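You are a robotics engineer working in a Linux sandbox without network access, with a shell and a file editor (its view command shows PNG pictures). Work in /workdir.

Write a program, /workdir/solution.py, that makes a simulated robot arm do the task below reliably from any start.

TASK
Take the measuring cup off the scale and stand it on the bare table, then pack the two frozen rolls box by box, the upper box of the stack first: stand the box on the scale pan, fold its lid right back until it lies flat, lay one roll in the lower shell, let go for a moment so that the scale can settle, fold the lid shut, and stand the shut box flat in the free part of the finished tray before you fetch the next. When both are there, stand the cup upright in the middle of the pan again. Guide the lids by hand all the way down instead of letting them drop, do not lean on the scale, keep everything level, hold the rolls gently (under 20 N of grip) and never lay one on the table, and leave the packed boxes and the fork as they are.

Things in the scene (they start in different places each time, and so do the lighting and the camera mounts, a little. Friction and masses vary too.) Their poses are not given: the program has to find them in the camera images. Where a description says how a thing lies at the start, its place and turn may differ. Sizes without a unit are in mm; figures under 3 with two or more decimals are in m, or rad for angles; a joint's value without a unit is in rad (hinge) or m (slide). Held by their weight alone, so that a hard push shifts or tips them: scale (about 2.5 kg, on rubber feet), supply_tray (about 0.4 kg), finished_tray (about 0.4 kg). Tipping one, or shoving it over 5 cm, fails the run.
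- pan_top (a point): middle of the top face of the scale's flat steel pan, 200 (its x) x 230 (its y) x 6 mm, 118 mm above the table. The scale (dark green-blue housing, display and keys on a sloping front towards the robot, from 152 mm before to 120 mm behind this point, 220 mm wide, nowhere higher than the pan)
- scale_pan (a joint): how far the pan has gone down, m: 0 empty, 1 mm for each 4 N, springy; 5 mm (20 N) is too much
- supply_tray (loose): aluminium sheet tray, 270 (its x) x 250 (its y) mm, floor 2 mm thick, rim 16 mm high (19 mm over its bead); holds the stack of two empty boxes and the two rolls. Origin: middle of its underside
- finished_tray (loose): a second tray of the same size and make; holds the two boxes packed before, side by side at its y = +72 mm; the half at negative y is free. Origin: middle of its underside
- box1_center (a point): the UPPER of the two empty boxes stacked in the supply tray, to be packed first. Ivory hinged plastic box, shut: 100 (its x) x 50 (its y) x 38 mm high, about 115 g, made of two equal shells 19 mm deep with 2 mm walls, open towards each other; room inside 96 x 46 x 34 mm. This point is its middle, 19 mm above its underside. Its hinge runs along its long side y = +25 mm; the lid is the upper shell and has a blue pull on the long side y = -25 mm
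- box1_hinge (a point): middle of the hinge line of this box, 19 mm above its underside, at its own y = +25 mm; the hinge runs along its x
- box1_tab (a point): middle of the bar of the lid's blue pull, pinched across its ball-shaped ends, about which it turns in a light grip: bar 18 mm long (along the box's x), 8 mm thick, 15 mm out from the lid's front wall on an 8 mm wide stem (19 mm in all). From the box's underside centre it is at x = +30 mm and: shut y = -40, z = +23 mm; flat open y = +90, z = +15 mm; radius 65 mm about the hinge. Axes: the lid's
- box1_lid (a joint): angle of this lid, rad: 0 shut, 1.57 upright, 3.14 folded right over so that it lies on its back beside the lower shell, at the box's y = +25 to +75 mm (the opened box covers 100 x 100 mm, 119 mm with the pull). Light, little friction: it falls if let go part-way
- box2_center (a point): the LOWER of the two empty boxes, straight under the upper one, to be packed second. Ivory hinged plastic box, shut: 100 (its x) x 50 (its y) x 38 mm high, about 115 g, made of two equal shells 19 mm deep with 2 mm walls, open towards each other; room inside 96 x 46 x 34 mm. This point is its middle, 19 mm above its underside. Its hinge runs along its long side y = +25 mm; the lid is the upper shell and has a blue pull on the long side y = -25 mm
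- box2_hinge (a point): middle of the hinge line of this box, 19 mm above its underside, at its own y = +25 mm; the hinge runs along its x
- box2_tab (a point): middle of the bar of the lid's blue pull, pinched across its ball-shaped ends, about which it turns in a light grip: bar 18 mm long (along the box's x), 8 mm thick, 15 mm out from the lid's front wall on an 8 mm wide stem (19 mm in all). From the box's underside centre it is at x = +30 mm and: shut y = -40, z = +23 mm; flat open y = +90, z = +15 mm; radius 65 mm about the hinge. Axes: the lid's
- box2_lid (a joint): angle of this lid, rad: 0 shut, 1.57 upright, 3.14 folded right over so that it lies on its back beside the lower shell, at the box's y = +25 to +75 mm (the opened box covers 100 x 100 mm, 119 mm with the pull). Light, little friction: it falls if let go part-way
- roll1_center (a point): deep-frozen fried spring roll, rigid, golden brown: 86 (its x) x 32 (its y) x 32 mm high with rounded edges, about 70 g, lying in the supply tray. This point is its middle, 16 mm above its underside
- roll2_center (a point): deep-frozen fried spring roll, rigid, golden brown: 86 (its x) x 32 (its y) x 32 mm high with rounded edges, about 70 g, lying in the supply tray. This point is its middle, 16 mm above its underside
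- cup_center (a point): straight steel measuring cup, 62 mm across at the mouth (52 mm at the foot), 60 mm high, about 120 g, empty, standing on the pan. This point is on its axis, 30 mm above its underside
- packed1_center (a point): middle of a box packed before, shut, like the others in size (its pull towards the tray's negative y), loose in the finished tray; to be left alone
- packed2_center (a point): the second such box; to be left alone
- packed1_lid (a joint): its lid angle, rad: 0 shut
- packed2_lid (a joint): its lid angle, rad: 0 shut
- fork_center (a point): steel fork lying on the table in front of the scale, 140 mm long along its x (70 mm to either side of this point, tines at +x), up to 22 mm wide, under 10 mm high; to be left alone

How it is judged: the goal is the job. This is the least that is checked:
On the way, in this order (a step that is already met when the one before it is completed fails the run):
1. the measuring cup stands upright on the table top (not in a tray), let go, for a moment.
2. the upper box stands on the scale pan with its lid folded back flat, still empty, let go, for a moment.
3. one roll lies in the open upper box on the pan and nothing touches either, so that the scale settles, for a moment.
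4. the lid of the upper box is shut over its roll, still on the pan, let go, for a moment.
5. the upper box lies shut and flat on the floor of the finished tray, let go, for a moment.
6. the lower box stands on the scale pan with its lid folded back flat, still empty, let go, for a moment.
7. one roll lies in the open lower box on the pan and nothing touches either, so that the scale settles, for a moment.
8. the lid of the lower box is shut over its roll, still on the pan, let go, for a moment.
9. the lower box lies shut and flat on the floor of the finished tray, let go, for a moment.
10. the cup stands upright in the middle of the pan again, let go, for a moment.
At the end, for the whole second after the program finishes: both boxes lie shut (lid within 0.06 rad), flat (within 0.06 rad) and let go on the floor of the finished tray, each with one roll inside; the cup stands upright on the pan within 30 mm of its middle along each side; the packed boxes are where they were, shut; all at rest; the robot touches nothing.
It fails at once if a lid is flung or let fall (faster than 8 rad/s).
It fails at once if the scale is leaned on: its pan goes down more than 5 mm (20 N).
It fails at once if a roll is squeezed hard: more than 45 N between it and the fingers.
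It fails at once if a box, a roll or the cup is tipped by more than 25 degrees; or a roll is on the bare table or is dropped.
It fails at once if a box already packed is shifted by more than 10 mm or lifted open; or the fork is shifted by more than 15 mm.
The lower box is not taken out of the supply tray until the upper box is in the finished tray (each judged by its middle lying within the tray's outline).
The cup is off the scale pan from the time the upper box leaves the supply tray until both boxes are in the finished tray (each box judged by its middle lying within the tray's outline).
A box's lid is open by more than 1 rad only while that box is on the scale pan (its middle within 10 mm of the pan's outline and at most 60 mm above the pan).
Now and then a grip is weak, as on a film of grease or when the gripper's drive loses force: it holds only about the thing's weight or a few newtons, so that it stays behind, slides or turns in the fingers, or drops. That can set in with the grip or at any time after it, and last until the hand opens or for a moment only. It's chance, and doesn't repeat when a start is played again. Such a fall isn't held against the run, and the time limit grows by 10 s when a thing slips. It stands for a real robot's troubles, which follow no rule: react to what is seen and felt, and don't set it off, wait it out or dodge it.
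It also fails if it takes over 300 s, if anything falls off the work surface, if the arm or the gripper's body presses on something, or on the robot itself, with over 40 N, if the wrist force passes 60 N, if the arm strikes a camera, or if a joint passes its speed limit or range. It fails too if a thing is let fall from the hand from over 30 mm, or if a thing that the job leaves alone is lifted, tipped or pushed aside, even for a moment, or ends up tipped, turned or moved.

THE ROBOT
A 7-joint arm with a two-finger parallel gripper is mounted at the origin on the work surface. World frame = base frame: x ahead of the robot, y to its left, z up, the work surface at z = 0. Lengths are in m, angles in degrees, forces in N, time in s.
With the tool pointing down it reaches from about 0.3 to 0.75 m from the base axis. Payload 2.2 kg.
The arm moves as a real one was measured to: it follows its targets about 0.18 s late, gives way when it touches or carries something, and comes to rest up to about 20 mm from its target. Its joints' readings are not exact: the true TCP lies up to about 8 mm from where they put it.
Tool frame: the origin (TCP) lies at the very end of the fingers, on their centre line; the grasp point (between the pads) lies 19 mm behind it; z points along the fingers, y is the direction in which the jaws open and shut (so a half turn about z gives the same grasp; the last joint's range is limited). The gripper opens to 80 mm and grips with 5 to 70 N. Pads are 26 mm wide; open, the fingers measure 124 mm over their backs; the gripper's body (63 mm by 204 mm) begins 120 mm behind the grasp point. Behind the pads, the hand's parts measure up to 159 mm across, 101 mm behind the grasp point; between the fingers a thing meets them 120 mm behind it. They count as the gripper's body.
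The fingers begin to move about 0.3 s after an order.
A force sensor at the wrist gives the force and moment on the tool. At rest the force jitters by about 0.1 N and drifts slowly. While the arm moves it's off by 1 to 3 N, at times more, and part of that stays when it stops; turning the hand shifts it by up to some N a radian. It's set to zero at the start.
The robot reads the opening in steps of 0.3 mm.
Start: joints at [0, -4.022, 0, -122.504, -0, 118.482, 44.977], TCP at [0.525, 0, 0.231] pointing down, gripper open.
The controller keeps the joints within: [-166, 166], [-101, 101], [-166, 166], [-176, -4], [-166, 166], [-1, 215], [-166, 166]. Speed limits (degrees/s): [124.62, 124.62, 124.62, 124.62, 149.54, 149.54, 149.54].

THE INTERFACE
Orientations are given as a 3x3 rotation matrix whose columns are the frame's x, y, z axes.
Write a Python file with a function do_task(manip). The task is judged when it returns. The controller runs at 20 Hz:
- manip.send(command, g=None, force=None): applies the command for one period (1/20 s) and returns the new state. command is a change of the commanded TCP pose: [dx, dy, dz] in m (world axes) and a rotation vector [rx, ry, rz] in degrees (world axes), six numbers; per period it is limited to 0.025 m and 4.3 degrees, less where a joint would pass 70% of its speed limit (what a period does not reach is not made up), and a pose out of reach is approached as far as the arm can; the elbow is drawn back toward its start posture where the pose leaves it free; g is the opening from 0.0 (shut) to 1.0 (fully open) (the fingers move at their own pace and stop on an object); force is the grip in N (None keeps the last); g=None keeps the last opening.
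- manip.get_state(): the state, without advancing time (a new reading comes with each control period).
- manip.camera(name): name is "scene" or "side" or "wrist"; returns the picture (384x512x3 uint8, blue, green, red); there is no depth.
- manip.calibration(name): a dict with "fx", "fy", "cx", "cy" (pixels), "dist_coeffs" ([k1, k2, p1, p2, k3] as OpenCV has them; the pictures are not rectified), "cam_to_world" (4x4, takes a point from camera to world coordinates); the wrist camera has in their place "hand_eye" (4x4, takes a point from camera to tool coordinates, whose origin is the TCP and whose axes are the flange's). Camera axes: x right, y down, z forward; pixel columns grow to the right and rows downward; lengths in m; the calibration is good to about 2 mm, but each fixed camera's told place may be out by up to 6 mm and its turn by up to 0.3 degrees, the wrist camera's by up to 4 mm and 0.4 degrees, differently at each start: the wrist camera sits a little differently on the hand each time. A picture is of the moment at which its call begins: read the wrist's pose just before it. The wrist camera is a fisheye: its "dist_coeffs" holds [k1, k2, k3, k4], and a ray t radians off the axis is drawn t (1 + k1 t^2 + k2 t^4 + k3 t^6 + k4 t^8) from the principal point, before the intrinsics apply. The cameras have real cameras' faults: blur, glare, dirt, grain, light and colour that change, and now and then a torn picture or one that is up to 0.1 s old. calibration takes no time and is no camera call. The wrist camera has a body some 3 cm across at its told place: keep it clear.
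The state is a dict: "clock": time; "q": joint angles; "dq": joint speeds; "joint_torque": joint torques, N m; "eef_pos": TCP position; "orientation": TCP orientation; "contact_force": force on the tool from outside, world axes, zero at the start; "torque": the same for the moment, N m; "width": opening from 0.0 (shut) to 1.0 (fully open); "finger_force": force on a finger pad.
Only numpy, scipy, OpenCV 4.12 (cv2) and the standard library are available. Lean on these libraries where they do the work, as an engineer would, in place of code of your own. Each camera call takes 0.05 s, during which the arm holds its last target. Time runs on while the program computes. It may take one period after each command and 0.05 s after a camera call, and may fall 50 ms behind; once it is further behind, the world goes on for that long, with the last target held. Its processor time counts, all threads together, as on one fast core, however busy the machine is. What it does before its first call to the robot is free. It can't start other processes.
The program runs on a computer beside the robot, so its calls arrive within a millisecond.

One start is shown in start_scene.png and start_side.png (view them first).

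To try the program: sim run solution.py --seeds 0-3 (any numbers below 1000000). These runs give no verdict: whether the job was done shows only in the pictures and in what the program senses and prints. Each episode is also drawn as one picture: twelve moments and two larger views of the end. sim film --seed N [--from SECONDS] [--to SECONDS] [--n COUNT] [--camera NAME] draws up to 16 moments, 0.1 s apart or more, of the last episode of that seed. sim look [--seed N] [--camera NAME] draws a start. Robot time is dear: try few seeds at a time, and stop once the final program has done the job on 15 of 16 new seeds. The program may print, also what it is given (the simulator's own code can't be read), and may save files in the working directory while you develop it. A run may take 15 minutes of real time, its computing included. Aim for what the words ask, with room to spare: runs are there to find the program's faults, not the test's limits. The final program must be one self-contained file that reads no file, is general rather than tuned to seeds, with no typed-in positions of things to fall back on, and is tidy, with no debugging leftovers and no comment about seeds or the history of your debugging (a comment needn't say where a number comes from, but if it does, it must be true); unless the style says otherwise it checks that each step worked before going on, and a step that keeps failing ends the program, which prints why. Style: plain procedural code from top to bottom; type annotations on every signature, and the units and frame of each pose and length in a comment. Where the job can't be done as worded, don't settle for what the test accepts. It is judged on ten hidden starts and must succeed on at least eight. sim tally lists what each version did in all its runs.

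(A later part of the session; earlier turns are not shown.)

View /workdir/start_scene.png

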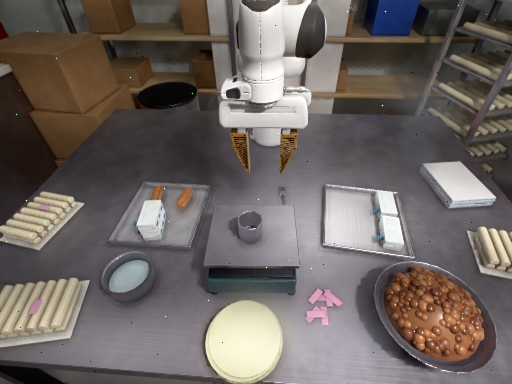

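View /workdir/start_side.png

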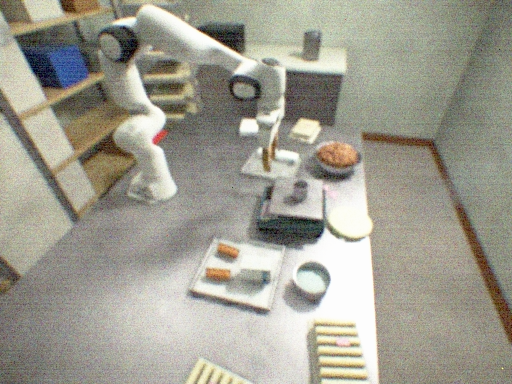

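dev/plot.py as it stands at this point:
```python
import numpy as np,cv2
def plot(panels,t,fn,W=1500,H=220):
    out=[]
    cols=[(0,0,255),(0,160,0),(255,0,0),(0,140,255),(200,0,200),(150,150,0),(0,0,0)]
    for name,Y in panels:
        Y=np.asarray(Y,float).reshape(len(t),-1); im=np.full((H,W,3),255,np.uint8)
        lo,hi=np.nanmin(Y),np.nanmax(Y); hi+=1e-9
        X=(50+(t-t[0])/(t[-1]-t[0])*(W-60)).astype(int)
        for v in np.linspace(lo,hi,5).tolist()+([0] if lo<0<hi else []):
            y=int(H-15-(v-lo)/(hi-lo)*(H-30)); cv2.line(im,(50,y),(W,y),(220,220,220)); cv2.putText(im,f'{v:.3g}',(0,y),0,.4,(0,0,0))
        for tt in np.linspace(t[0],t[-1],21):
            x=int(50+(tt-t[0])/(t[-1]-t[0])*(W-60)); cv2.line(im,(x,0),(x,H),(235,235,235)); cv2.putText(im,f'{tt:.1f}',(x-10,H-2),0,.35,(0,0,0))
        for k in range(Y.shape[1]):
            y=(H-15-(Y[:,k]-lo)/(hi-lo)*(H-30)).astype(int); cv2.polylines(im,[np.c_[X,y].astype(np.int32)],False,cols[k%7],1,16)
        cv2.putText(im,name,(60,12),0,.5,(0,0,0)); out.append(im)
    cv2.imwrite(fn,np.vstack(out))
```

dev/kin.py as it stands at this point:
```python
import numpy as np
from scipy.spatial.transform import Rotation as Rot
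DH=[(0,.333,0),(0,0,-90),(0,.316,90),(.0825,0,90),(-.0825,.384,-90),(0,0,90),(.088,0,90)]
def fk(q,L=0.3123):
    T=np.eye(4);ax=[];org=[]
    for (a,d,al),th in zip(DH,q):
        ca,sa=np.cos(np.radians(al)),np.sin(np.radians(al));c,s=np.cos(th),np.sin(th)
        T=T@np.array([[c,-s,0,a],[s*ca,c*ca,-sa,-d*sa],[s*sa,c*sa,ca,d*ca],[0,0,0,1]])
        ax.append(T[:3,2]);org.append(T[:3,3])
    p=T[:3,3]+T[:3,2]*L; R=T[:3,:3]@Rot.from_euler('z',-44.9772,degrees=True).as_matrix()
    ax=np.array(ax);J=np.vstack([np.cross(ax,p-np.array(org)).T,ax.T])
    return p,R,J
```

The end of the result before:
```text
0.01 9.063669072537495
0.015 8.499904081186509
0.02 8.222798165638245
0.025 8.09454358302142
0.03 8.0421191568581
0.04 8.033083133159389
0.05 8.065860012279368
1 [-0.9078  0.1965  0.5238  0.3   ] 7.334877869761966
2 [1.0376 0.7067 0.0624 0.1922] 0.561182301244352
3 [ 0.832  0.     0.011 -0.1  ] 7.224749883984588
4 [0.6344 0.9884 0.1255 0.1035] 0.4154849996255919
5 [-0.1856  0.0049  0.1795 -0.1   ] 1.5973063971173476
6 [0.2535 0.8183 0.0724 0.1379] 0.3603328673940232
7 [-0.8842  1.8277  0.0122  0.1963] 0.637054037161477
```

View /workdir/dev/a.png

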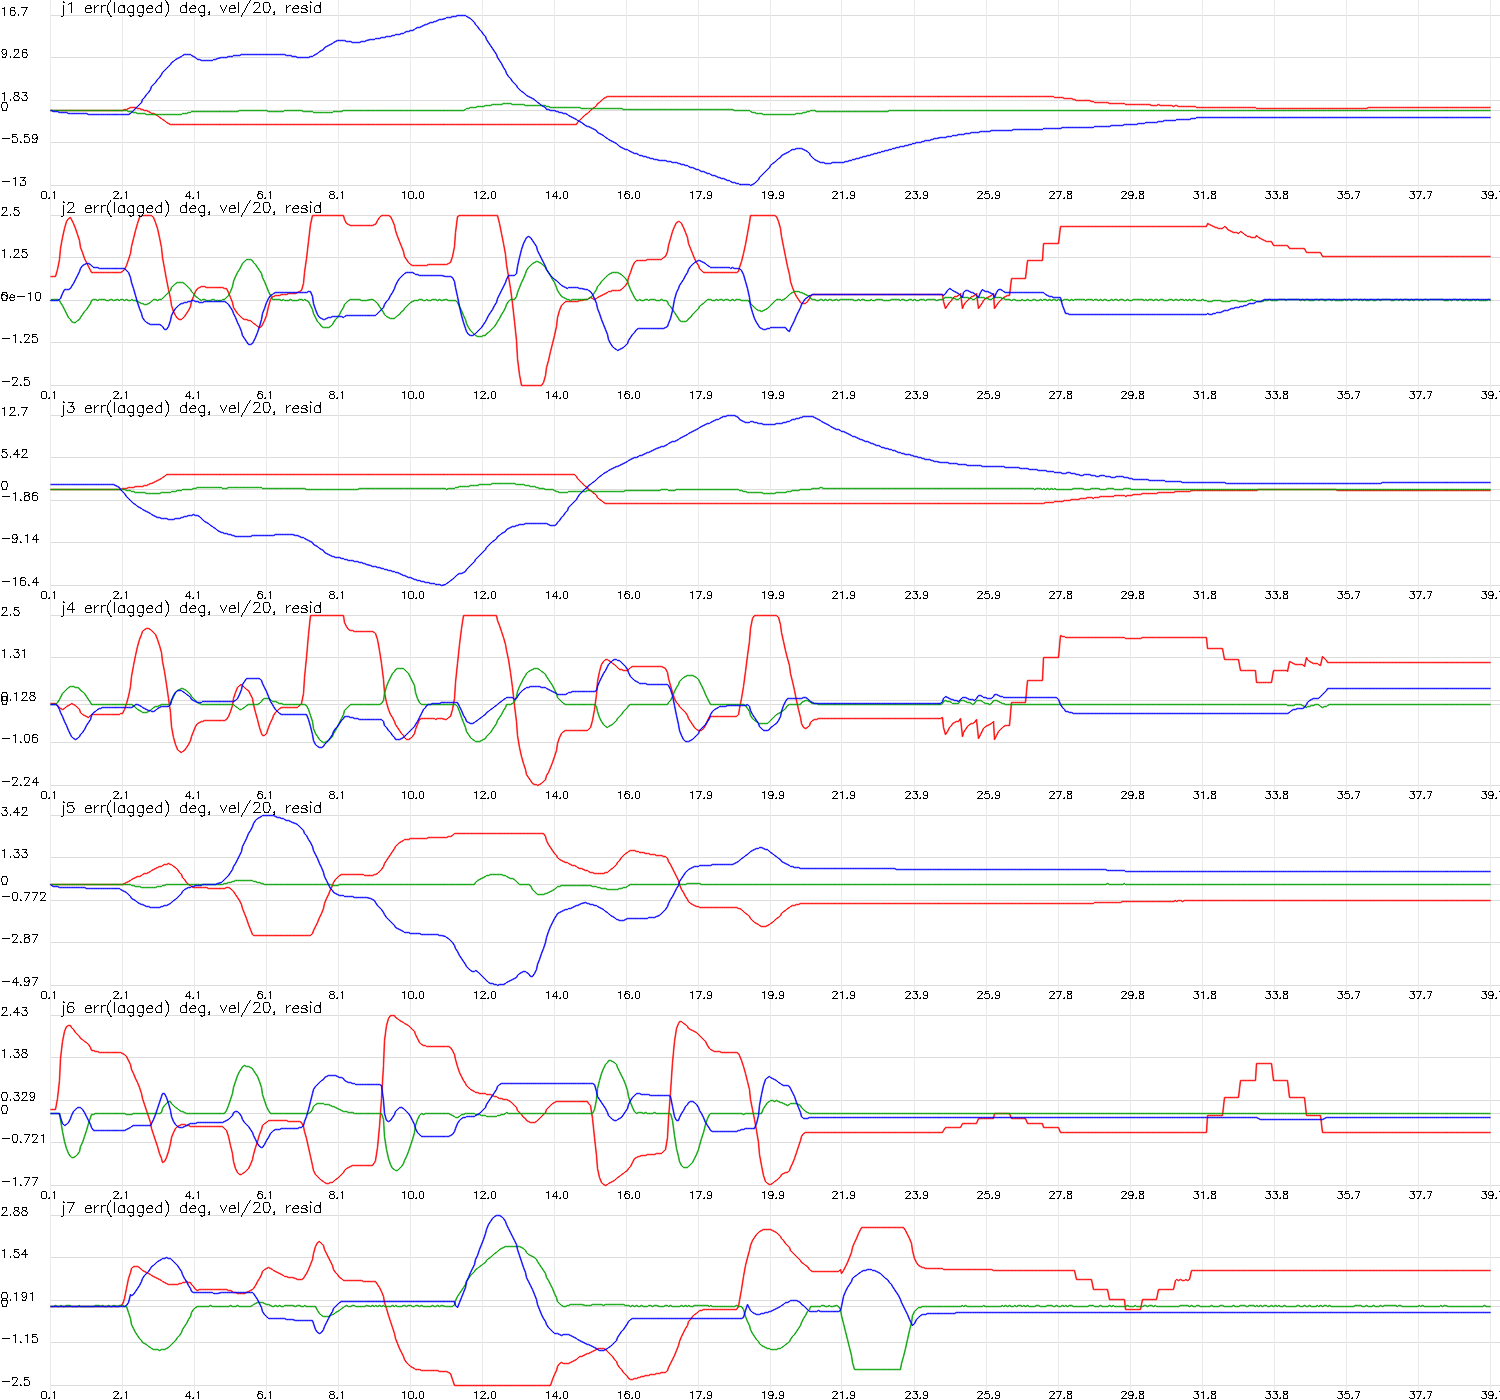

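```bash
cd /workdir; cat > dev/a3.py <<'E'
import pickle,numpy as np,cv2,sys
sys.path.insert(0,'dev')
from plot import plot
from kin import *
from scipy.optimize import least_squares
np.set_printoptions(precision=3,suppress=True,linewidth=150)
log,shots,cal=pickle.load(open('dev/data/p1.pkl','rb'))
log=log[:780]
G=lambda k:np.array([s[k] for s in log])
t=G('clock');q=np.radians(G('q'));dq=np.radians(G('dq'))
QC=[];JJ=[];JF=[]
for s,qq in zip(log,q):
    qc=qq.copy();JJ.append(fk(qq)[2]);JF.append(fk(qq,0.107)[2])
    for it in range(3):
        p,R,J=fk(qc);e=np.r_[s['cp']-p,Rot.from_matrix(s['cR']@R.T).as_rotvec()]
        qc=qc+np.linalg.pinv(J)@e
    QC.append(qc)
QC=np.array(QC);JJ=np.array(JJ);JF=np.array(JF)
Kq=np.array([40,30,50,25,35,25,10.]);Dq=np.array([4,6,5,5,3,2,1.])
def tau(P):
    kx,kr,dx,dr,dl,L=P[:6]
    J=JF+(JJ-JF)*L
    Kx=np.array([kx]*3+[kr]*3);Dx=np.array([dx]*3+[dr]*3)
    e=np.array([np.interp(t-dl,t,QC[:,j]) for j in range(7)]).T-q
    # remove null part
    for i in range(len(t)): e[i]=np.linalg.pinv(J[i])@J[i]@e[i]
    return Kq*e-Dq*dq+np.einsum('nij,ni->nj',J,Kx*np.einsum('nij,nj->ni',J,e)-Dx*np.einsum('nij,nj->ni',J,dq))
ddq=np.gradient(dq,t,axis=0)
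def res(P,pr=False):
    T=tau(P);r=[]
    for j in (1,3,5,6,4):
        k=np.abs(dq[:,j])>np.radians(1.2)
        A=np.c_[np.sign(dq[k,j]),np.ones(k.sum()),ddq[k][:,[1,3,5]],dq[k,j]]
        c=np.linalg.lstsq(A,T[k,j],rcond=None)[0];r.append((A@c-T[k,j])/abs(c[0]))
        if pr:print(j+1,c,r[-1].std())
    return np.concatenate(r)
for P in ([400,15,37,2,.0,0],[750,15,37,2,0.0,0]):
    print(P);res(P,True)
r=least_squares(res,[500,15,37,2,.01,0.1],x_scale=[100,5,10,1,.01,.3],loss='soft_l1',f_scale=.2);print(r.x);res(r.x,True)
T=tau(r.x)
plot([(f'j{j+1} tau, vel',np.c_[np.clip(T[:,j],-5,5),np.clip(G('dq')[:,j]/5,-2,2)]) for j in range(7)],t,'dev/a.png',H=200)
E
python3 dev/a3.py
```

View /workdir/dev/a.png

```text
[400, 15, 37, 2, 0.0, 0]
2 [ 1.346 -2.455  2.632 -0.816  0.653  5.569] 0.6176310943717739
4 [ 1.134  0.786 -1.503  2.356  0.395  4.403] 0.5609823630309918
6 [ 0.841  0.039  0.183 -0.098 -0.055  0.479] 0.12113733272328649
7 [ 0.126 -0.047 -0.507  0.359  0.204  1.465] 1.9898876367062301
5 [ 1.007  0.437 -0.233  0.173  0.122  2.26 ] 0.38322172327556636
[750, 15, 37, 2, 0.0, 0]
2 [ 2.507 -4.06   2.572  0.013  2.657 15.328] 1.2114361846133528
4 [ 2.084  1.748 -2.912  4.325  0.881 12.062] 1.0866490956956483
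6 [ 1.09   0.017  1.528 -1.486 -1.496 -2.363] 0.41144280426820956
7 [ 0.126 -0.047 -0.507  0.359  0.204  1.465] 1.9898876367062301
5 [ 1.534  0.754 -0.189  0.343  0.053  1.751] 0.663079569976089
[385.381  14.472  30.222   1.743   0.079  -0.023]
2 [ 1.001 -2.325  1.998 -0.891 -0.093  0.572] 0.14704648303781037
4 [ 0.901  0.634 -0.816  0.879  0.126 -0.037] 0.0804821295131462
6 [ 0.755  0.045 -0.101  0.105  0.058 -0.371] 0.04540030862216347
7 [ 0.423  0.075 -0.032  0.025  0.022 -0.268] 0.049918367704856643
5 [ 0.722  0.244 -0.026  0.003  0.01  -0.557] 0.13556514636147238
```

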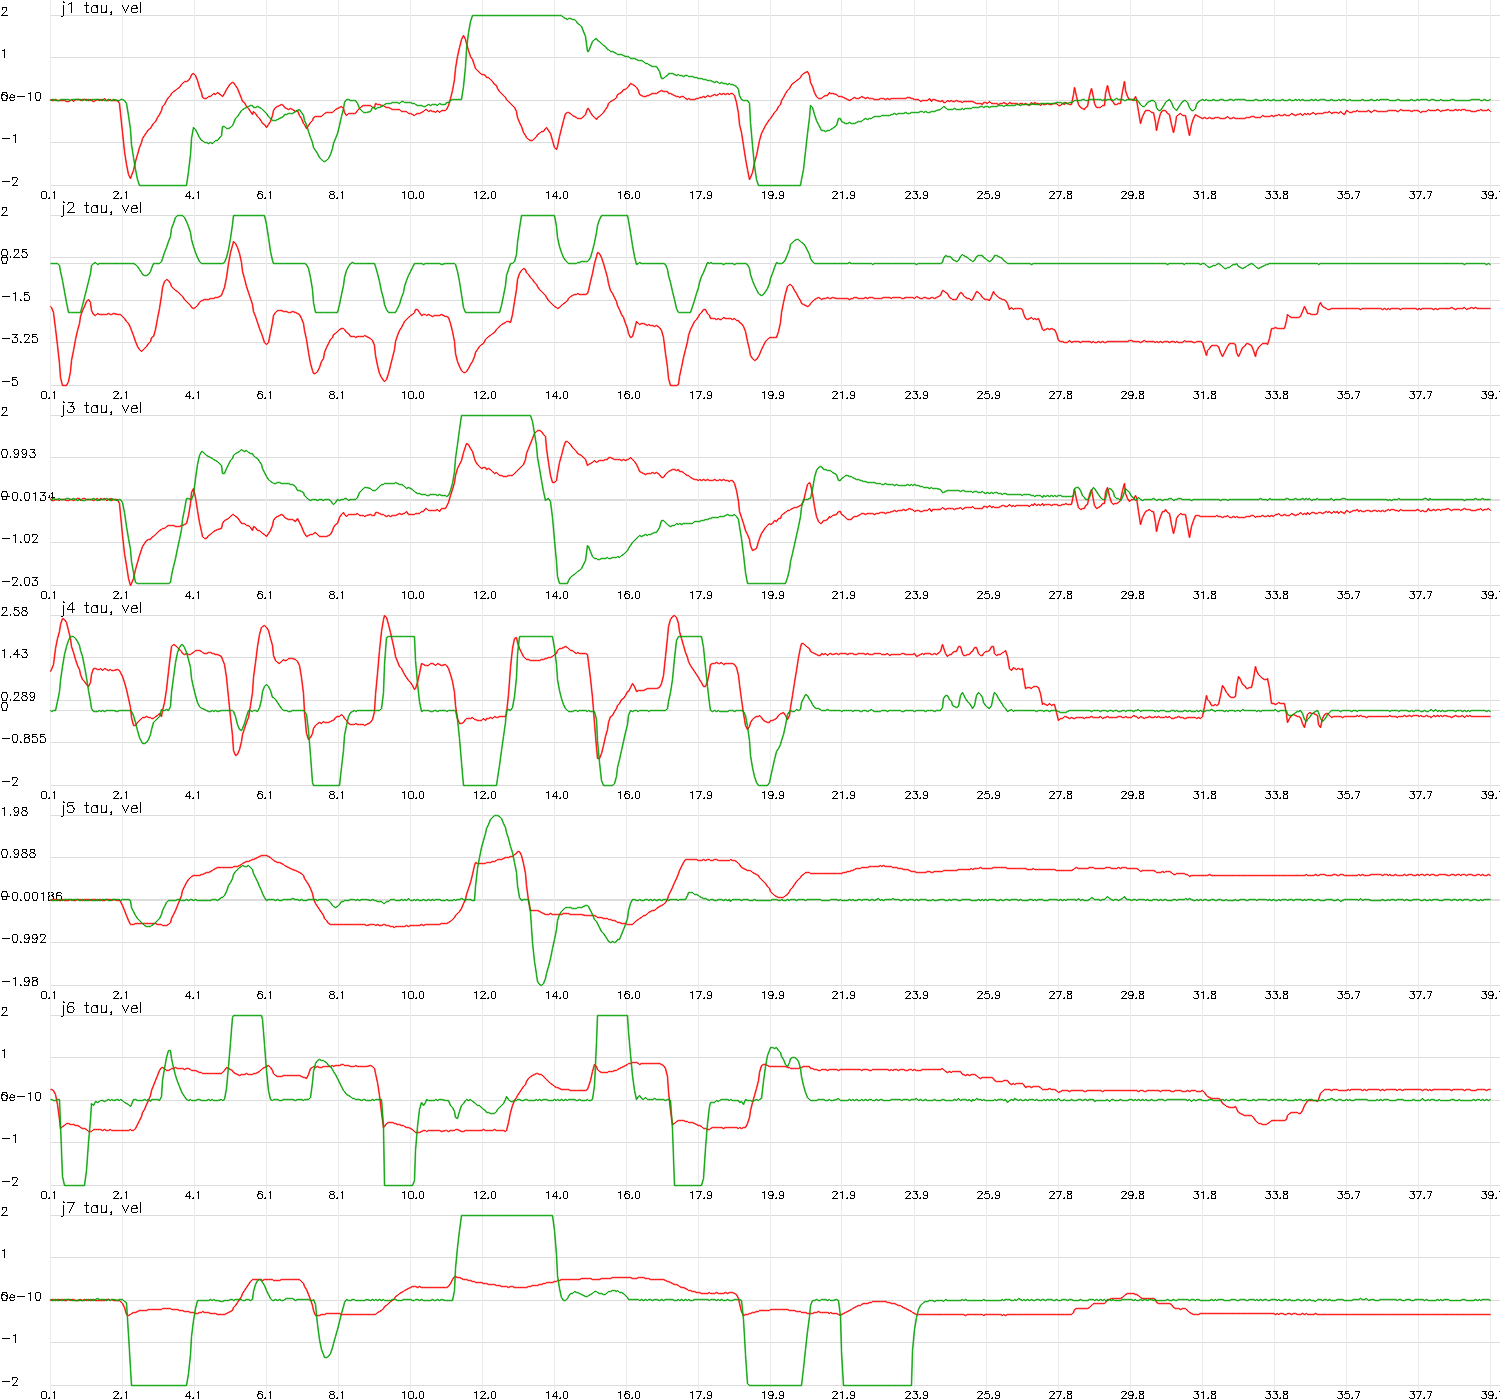

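```bash
cd /workdir; cat > dev/armsim.py <<'E'
import numpy as np
from scipy.spatial.transform import Rotation as Rot
from kin import fk,DH
MS=[4.97,.647,3.23,3.59,1.226,1.667,1.9]
CM=[(0.004,0.002,-0.048),(-0.003,-0.029,0.003),(0.028,0.039,-0.067),(-0.053,0.104,0.027),(-0.012,0.041,-0.038),(0.06,-0.014,-0.011),(0,0,0.125)]
def mass(q):
    T=np.eye(4);ax=[];org=[];M=np.eye(7)*0.1
    for i,((a,d,al),th) in enumerate(zip(DH,q)):
        ca,sa=np.cos(np.radians(al)),np.sin(np.radians(al));c,s=np.cos(th),np.sin(th)
        T=T@np.array([[c,-s,0,a],[s*ca,c*ca,-sa,-d*sa],[s*sa,c*sa,ca,d*ca],[0,0,0,1]])
        ax.append(T[:3,2]);org.append(T[:3,3]);p=T[:3,:3]@CM[i]+T[:3,3]
        Jv=np.cross(np.array(ax),p-np.array(org));M[:i+1,:i+1]+=MS[i]*Jv@Jv.T+0.015*np.array(ax)@np.array(ax).T
    return M
class Sim:
    def __init__(s,fs=1.0,delay=0.05,seed=0):
        s.q0=np.radians([0,-4.022,0,-122.504,0,118.482,44.977]);s.q=s.q0.copy();s.qc=s.q0.copy();s.dq=np.zeros(7);s.t=0
        s.cp,s.cR,_=fk(s.q0);s.f=np.array([.5,1,.6,.9,.72,.72,.4])*fs;s.g=np.array([0,-2.3,0,.63,.2,.04,.07]);s.hist=[s.qc.copy()]*60;s.nd=int(delay/.005);s.rng=np.random.default_rng(seed);s.log=[]
    def get_state(s):
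        qn=s.q+s.rng.normal(0,1e-5,7);p,R,_=fk(qn)
        return dict(clock=s.t,q=np.degrees(qn),dq=np.degrees(s.dq)+s.rng.normal(0,.1,7),eef_pos=p,orientation=R,contact_force=np.zeros(3),torque=np.zeros(3),width=1.,finger_force=0.)
    def send(s,d,g=None,force=None):
        d=np.asarray(d);s.cp=s.cp+d[:3];s.cR=Rot.from_rotvec(d[3:],degrees=True).as_matrix()@s.cR;old=s.qc.copy()
        for it in range(3):
            p,R,J=fk(s.qc);Jp=np.linalg.pinv(J);z=np.zeros(7);z[2]=-s.qc[2]*.03*(it==0)
            s.qc=s.qc+Jp@np.r_[s.cp-p,Rot.from_matrix(s.cR@R.T).as_rotvec()]+(np.eye(7)-Jp@J)@z
        J=fk(s.q,.107)[2];M=mass(s.q)
        K=np.diag([40,30,50,25,35,25,10.])+J.T@np.diag([400]*3+[15]*3)@J;D=np.diag([4,6,5,5,3,1.8,.8])+J.T@np.diag([32]*3+[1.8]*3)@J
        h=.005;A=M+h*D
        for k in range(10):
            s.hist.append(old+(s.qc-old)*(k+1)/10);u=s.hist[-1-s.nd]
            b=M@s.dq+h*(K@(u-s.q)-s.g);v=s.dq.copy()
            for it in range(12):
                for j in range(7):
                    r=b[j]-A[j]@v+A[j,j]*v[j];v[j]=np.sign(r)*max(abs(r)-h*s.f[j],0)/A[j,j]
            s.dq=v;s.q=s.q+h*v
        s.hist=s.hist[-60:];s.t+=.05;return s.get_state()
if __name__=='__main__':
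    import pickle
    log=pickle.load(open('dev/data/p1.pkl','rb'))[0][:700]
    for dl in (0.02,.04,.06,.08):
        S=Sim(delay=dl);E=[];tp=0
        for s in log:
            while s['clock']-S.t>.075:S.send(np.zeros(6))
            o=S.send(np.r_[s['cp']-S.cp,Rot.from_matrix(s['cR']@S.cR.T).as_rotvec(degrees=True)]);E.append(o['eef_pos']-s['eef_pos'])
        print(dl,np.std(E,0)*1e3,np.mean(E,0)*1e3)
E
cd /workdir; PYTHONPATH=dev python3 dev/armsim.py
python3 - <<'E'
import pickle,cv2,numpy as np
log,shots,cal=pickle.load(open('dev/data/p1.pkl','rb'))
a=cv2.resize(shots[5][2][0:256,60:316],None,fx=3.5,fy=3.5,interpolation=cv2.INTER_CUBIC)
b=cv2.resize(shots[3][2][128:384,0:256],None,fx=3.5,fy=3.5,interpolation=cv2.INTER_CUBIC)
cv2.imwrite('dev/b.png',np.hstack([a,b]))
E
```

View /workdir/dev/b.png

```text
0.02 [1.95009653 6.06946085 3.65815972] [-0.15922834 -0.41094314  0.3717926 ]
0.04 [1.43537619 4.2211787  2.5547654 ] [-0.17587197 -0.40950352  0.35932352]
0.06 [0.9882795  2.43135564 1.48604801] [-0.19256525 -0.40801384  0.34683438]
0.08 [0.74543054 1.0614661  0.66337728] [-0.20931331 -0.40656984  0.33442379]
```

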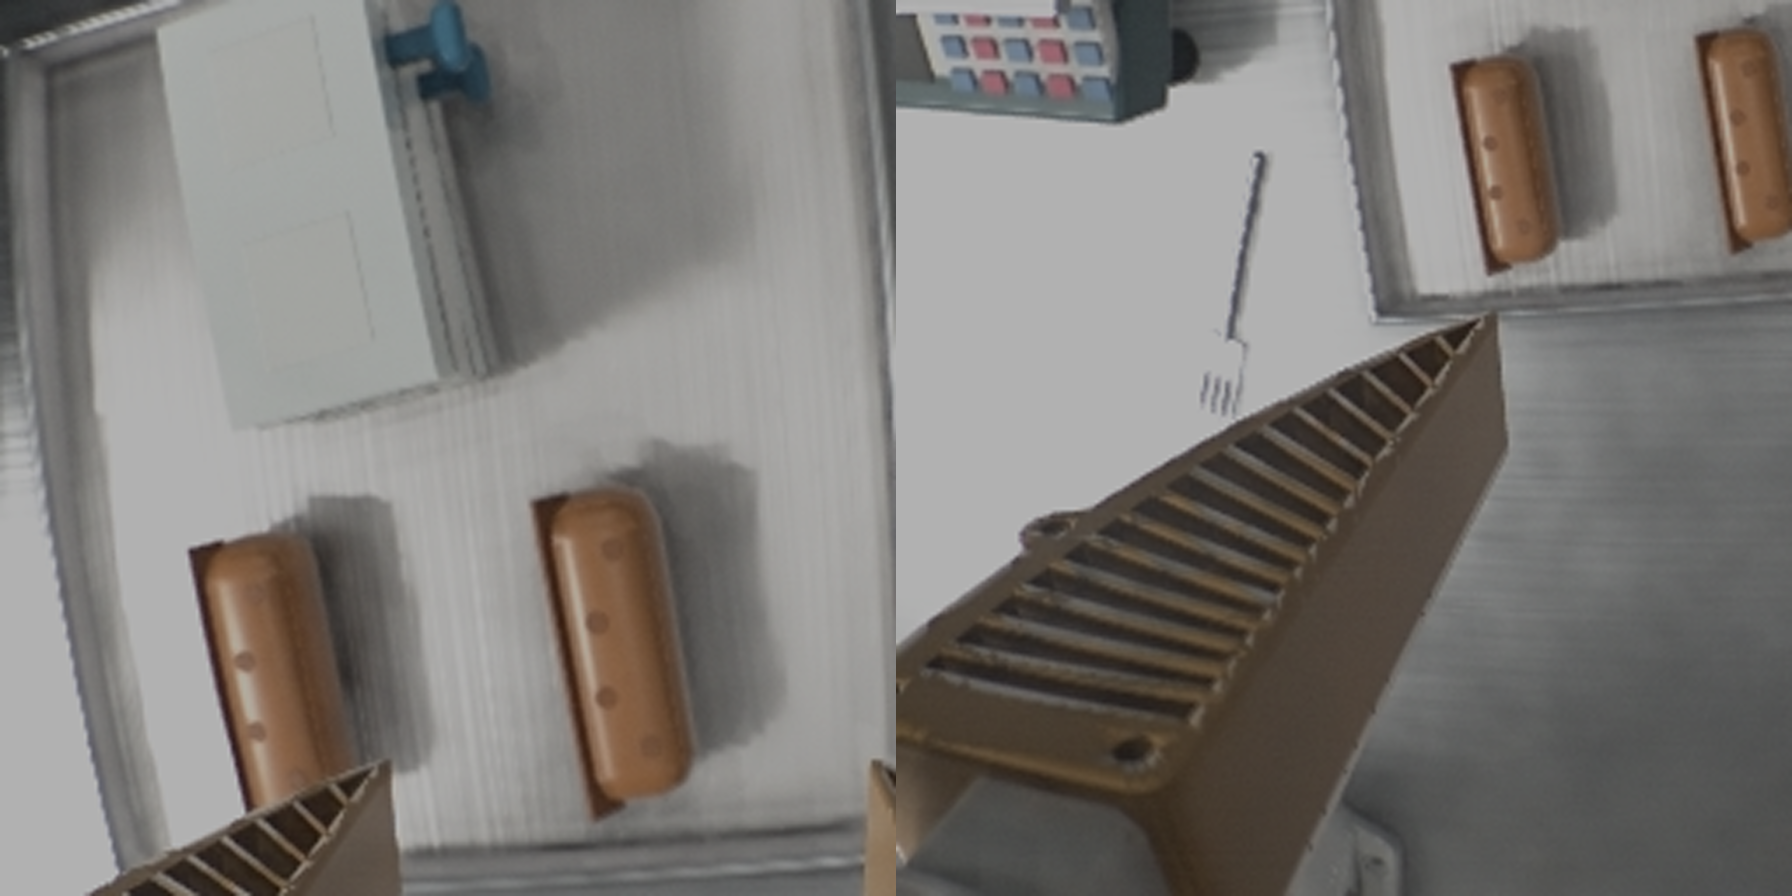

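```bash
cd /workdir; cat > dev/tune.py <<'E'
import numpy as np,sys
sys.path.insert(0,'dev')
from armsim import *
from multiprocessing import Pool
F=np.array([.3,1,.3,.9,.72,.72,.4]);G=np.array([0,-2.3,0,.63,.2,.04,.07])
def down(yaw,tilt=0): return Rot.from_euler('zx',[yaw,tilt],degrees=True).as_matrix()@np.diag([1.,-1,-1])
def run(P,fs,ret=False):
    kp,ki,lam,w,fc,ge,kr,lead=P
    S=Sim(fs=fs,delay=.085);st=[S.get_state()];cmd=[S.cp.copy(),S.cR.copy()];refs=[(S.cp.copy(),S.cR.copy())]*8;fr=np.zeros(7);bias=np.zeros(6);L=[]
    def diff(a,b): return np.r_[a[0]-b[0],Rot.from_matrix(a[1]@b[1].T).as_rotvec()]
    def step(p,R,wt):
        s=st[0];refs.append((p,R));q=np.radians(s['q']);J=fk(q)[2];Jf=fk(q,.107)[2];Jp=np.linalg.pinv(J)
        K=np.diag([40,30,50,25,35,25,10.])+Jf.T@np.diag([400]*3+[15]*3)@Jf
        e=diff(refs[-4],(s['eef_pos'],s['orientation']));v=diff(refs[-1],refs[-2]);a=v-diff(refs[-2],refs[-3])
        sp=max(np.linalg.norm(v[:3]),np.linalg.norm(diff(refs[-5],refs[-6])[:3]))*20
        ew=e*np.array([1,1,1,kr,kr,kr])/(1+(sp/.1)**2)
        fr[:]=np.clip(fr+(Jp@v)/w+lam*.05*(Jp@ew)/w,-1,1)
        bias[:]+=ki*.05*ew
        tau=fc*F*fr+G+ge*F*np.clip(Jp@ew/0.002,-1,1)
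        off=J@np.linalg.solve(K,tau)+bias+kp*ew+lead*v
        cp=p+off[:3];cR=Rot.from_rotvec(off[3:]).as_matrix()@R
        d=diff((cp,cR),cmd);cmd[:]=cp,cR
        st[0]=S.send(np.r_[d[:3],np.degrees(d[3:])]);s=st[0]
        L.append((S.t,wt,*diff(refs[-4],(s['eef_pos'],s['orientation']))))
    def move(p,R,T,wt=0,hold=.9):
        p0,R0=refs[-1];rv=Rot.from_matrix(R@R0.T).as_rotvec();n=int(T*20);p=np.array(p)
        for i in range(1,n+1):
            u=i/n;u=u*u*(3-2*u);step(p0+u*(p-p0),Rot.from_rotvec(rv*u).as_matrix()@R0,wt)
        for i in range(int(hold*20)): step(p,R,1 if i>10 else wt)
    move([.5,-.33,.2],down(10),1.8);move([.52,-.33,.1],down(10),1);move([.52,-.33,.05],down(10),1,.5);move([.52,-.33,.2],down(10),1,0,0)
    move([.6,-.065,.17],down(90),1.8);move([.597,-.063,.17],down(90),.3);move([.597,-.063,.14],down(90),.8,.5,1.5)
    for i in range(1,81):
        u=i/80;u=u*u*(3-2*u);a=np.pi*u;step(np.array([.597,.002-.065*np.cos(a),.14+.065*np.sin(a)]),down(90,-42*u),.5)
    move(*refs[-1],.05,.5)
    L=np.array(L)
    if ret:return L
    e=np.linalg.norm(L[:,2:5],axis=1)*1e3;r=np.degrees(np.linalg.norm(L[:,5:],axis=1))
    return np.sqrt((L[:,1]*(e**2+(1.5*r)**2)).sum()/L[:,1].sum())
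def cost(P): return np.mean([run(P,fs) for fs in (.8,1.2)])
if __name__=='__main__':
    rng=np.random.default_rng(0);mu=np.log([.5,2,2,.004,.9,.1,.7,.3]);sd=np.ones(8)*.6;sd[4]=.15
    with Pool(4) as pool:
        for it in range(12):
            X=mu+sd*rng.normal(size=(28,8));c=np.array(pool.map(cost,np.exp(X)));c[~np.isfinite(c)]=99;k=np.argsort(c)[:7];mu=X[k].mean(0);sd=.6*sd+.45*X[k].std(0);print(np.round(c[k[:3]],2),np.round(np.exp(mu),4),flush=True)
    from plot import plot
    Ls=[run(np.exp(mu),fs,True) for fs in (.8,1,1.2)]
    plot(sum([[('mm',np.clip(L[:,2:5]*1e3,-4,4)),('deg',np.clip(np.degrees(L[:,5:]),-2,2))] for L in Ls],[]),Ls[0][:,0],'dev/a.png',H=180)
E
export OMP_NUM_THREADS=1; time python3 dev/tune.py
```

View /workdir/dev/a.png

```text
[2.4  2.53 2.58] [0.4418 1.2353 1.4567 0.0034 0.8117 0.1454 0.5286 0.2659]
[2.11 2.13 2.16] [0.4384 0.8553 1.9132 0.0024 0.8134 0.128  0.6977 0.3369]
[1.96 2.11 2.2 ] [0.36   0.6825 1.9419 0.0022 0.8076 0.1217 0.6914 0.3052]
[1.93 2.   2.01] [2.588e-01 5.554e-01 1.895e+00 1.500e-03 7.805e-01 1.069e-01 8.423e-01
 3.139e-01]
[1.89 1.89 1.92] [3.2540e-01 4.1700e-01 1.8534e+00 1.4000e-03 7.4780e-01 1.1700e-01
 9.8680e-01 2.6950e-01]
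[1.82 1.88 1.88] [3.4530e-01 3.2530e-01 1.7276e+00 1.5000e-03 7.7190e-01 1.1790e-01
 9.5620e-01 3.1560e-01]
[1.81 1.83 1.83] [3.7320e-01 2.7610e-01 1.7803e+00 1.4000e-03 7.3300e-01 1.4000e-01
 1.0101e+00 2.8380e-01]
[1.74 1.76 1.78] [3.1370e-01 2.4390e-01 1.4648e+00 1.1000e-03 7.4020e-01 1.2860e-01
 1.1338e+00 2.6430e-01]
[1.74 1.75 1.78] [2.7570e-01 2.0280e-01 2.1047e+00 1.1000e-03 7.3450e-01 1.3060e-01
 9.7090e-01 2.6860e-01]
[1.74 1.76 1.77] [2.7650e-01 1.9340e-01 1.9275e+00 1.2000e-03 7.4130e-01 1.3340e-01
 1.1161e+00 3.4650e-01]
[1.71 1.73 1.74] [2.6490e-01 1.8760e-01 2.4759e+00 1.2000e-03 7.5300e-01 1.4810e-01
 1.2339e+00 2.4990e-01]
[1.68 1.72 1.73] [2.9480e-01 1.7960e-01 2.7433e+00 9.0000e-04 7.3420e-01 1.6930e-01
 1.2056e+00 2.1070e-01]

real	5m3.445s
user	17m29.235s
sys	0m0.187s
```

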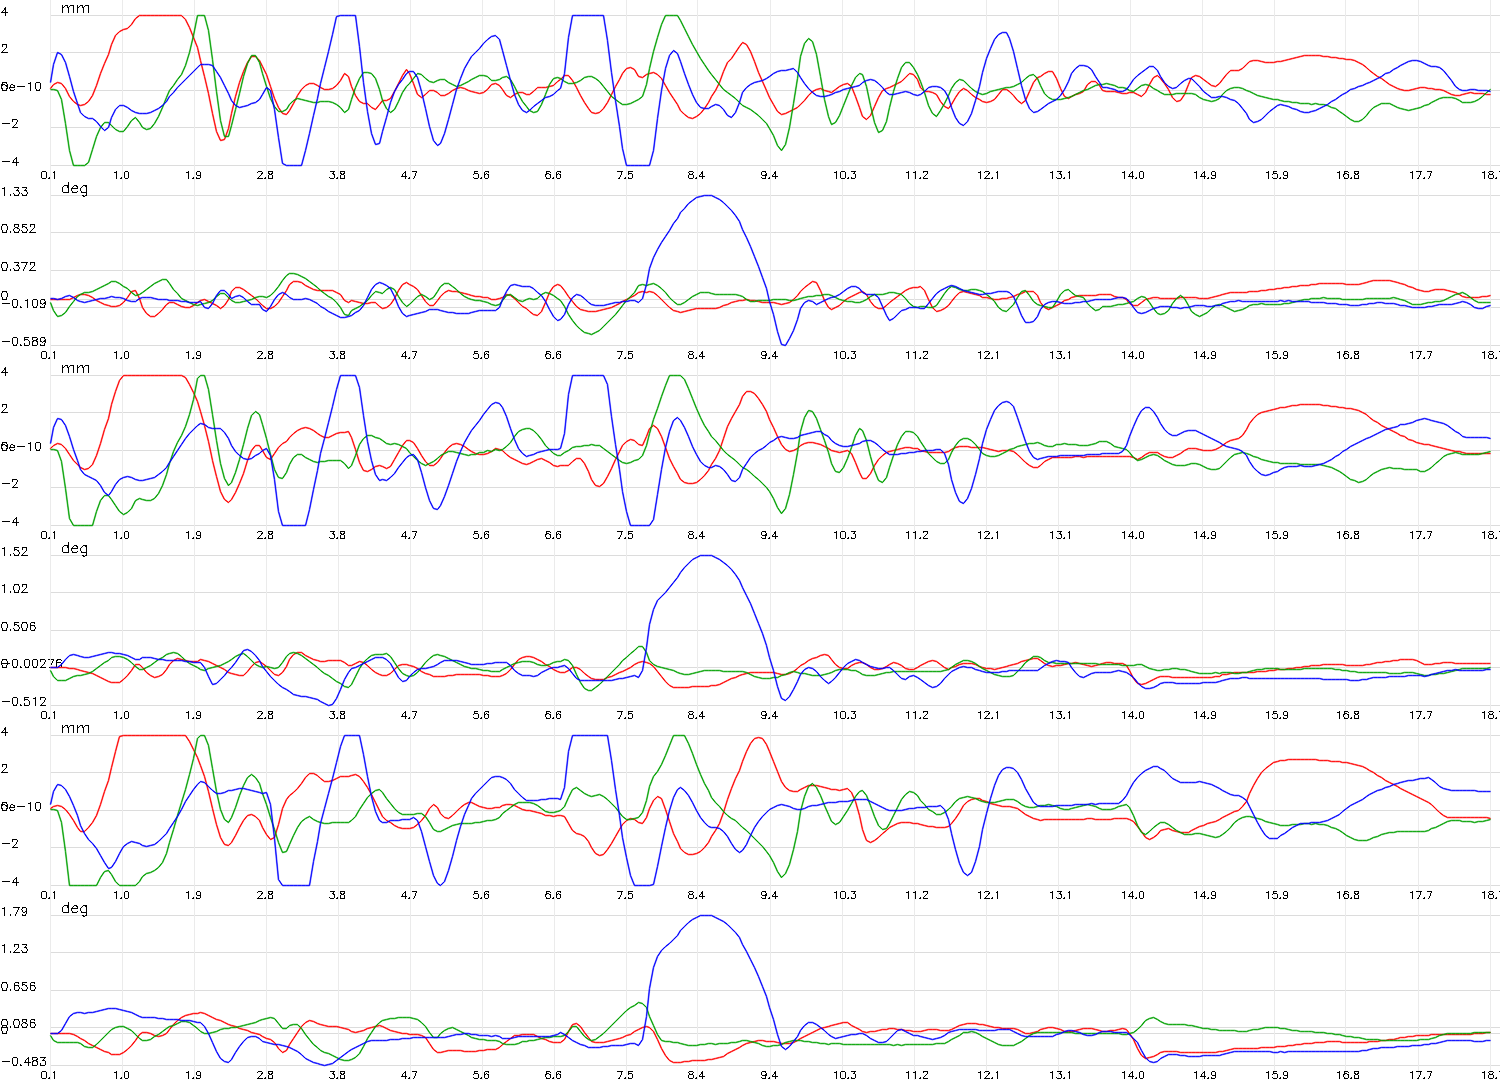

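```bash
cd /workdir; python3 - <<'E'
s=open('dev/tune.py').read()
s=s.replace("kp,ki,lam,w,fc,ge,kr,lead=P","kp,ki,lam,w,fc,ge,kd,lead,ka,w2=P;kr=1")
s=s.replace("ew=e*np.array([1,1,1,kr,kr,kr])/(1+(sp/.1)**2)","ew=(e+kd*(diff(refs[-3],refs[-5])*10-J@np.radians(s['dq'])))/(1+(sp/.15)**2)")
s=s.replace("bias+kp*ew+lead*v","bias+kp*ew+lead*v+ka*a")
s=s.replace("Jp@ew/0.002","Jp@ew/w2")
s=s.replace("mu=np.log([.5,2,2,.004,.9,.1,.7,.3]);sd=np.ones(8)*.6","mu=np.log([.5,.6,2.5,.001,.8,.15,.1,.2,2,.002]);sd=np.ones(10)*.5").replace("(28,8)","(32,10)").replace("range(12):\n            X","range(16):\n            X").replace("for fs in (.8,1.2)]","for fs in (.85,1.15)]")
s=s.replace("if __name__=='__main__':","if __name__=='__main__':\n    np.set_printoptions(suppress=True,linewidth=160)")
open('dev/tune.py','w').write(s)
E
export OMP_NUM_THREADS=1; time python3 dev/tune.py
```

View /workdir/dev/a.png

```text
[1.31 1.37 1.38] [0.3592 0.3611 2.7732 0.0012 0.7573 0.2007 0.1011 0.2348 1.8083 0.0023]
[1.07 1.19 1.19] [0.3469 0.2223 2.5489 0.0016 0.7738 0.2073 0.1035 0.2105 1.8862 0.0019]
[1.04 1.12 1.13] [0.2776 0.1993 3.1346 0.0016 0.7905 0.223  0.1421 0.2182 2.459  0.002 ]
[1.09 1.1  1.1 ] [0.2517 0.1739 3.0395 0.0014 0.783  0.2017 0.1387 0.2516 3.3403 0.0026]
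[1.03 1.05 1.06] [0.309  0.1605 3.3717 0.0013 0.8348 0.206  0.132  0.2265 4.3717 0.0027]
[1.02 1.04 1.04] [0.2326 0.1411 3.9906 0.0014 0.8531 0.2035 0.1354 0.2129 4.7362 0.0024]
[1.01 1.04 1.04] [0.1834 0.1464 3.3755 0.0015 0.8478 0.2573 0.1416 0.1959 4.3105 0.0026]
[1.01 1.01 1.02] [0.2035 0.1265 3.652  0.0013 0.8213 0.2258 0.1328 0.1757 4.6381 0.0023]
[0.98 0.98 1.01] [0.2202 0.1356 3.6837 0.0012 0.8118 0.2134 0.1484 0.1725 3.9207 0.0026]
[0.99 1.01 1.02] [0.2227 0.1424 3.5192 0.0011 0.7991 0.213  0.1625 0.2114 4.1523 0.003 ]
[0.99 0.99 0.99] [0.2078 0.135  3.9327 0.0013 0.8432 0.2065 0.1575 0.2145 4.2474 0.0034]
[0.99 0.99 1.  ] [0.2072 0.13   3.9915 0.0014 0.8426 0.2259 0.1496 0.2224 4.3021 0.0033]
[0.98 0.98 0.99] [0.2394 0.1378 3.9185 0.0015 0.8312 0.2376 0.1491 0.199  3.9988 0.0031]
[0.98 0.98 0.99] [0.2183 0.146  4.2665 0.0016 0.8552 0.2311 0.1407 0.1631 4.3538 0.0034]
[0.98 0.98 0.98] [0.2317 0.1302 4.3879 0.0018 0.849  0.2389 0.1444 0.1555 4.3766 0.0036]
[0.96 0.97 0.98] [0.2354 0.1237 4.237  0.0017 0.85   0.2343 0.141  0.1802 4.2741 0.0039]

real	6m42.664s
user	26m20.454s
sys	0m0.255s
```

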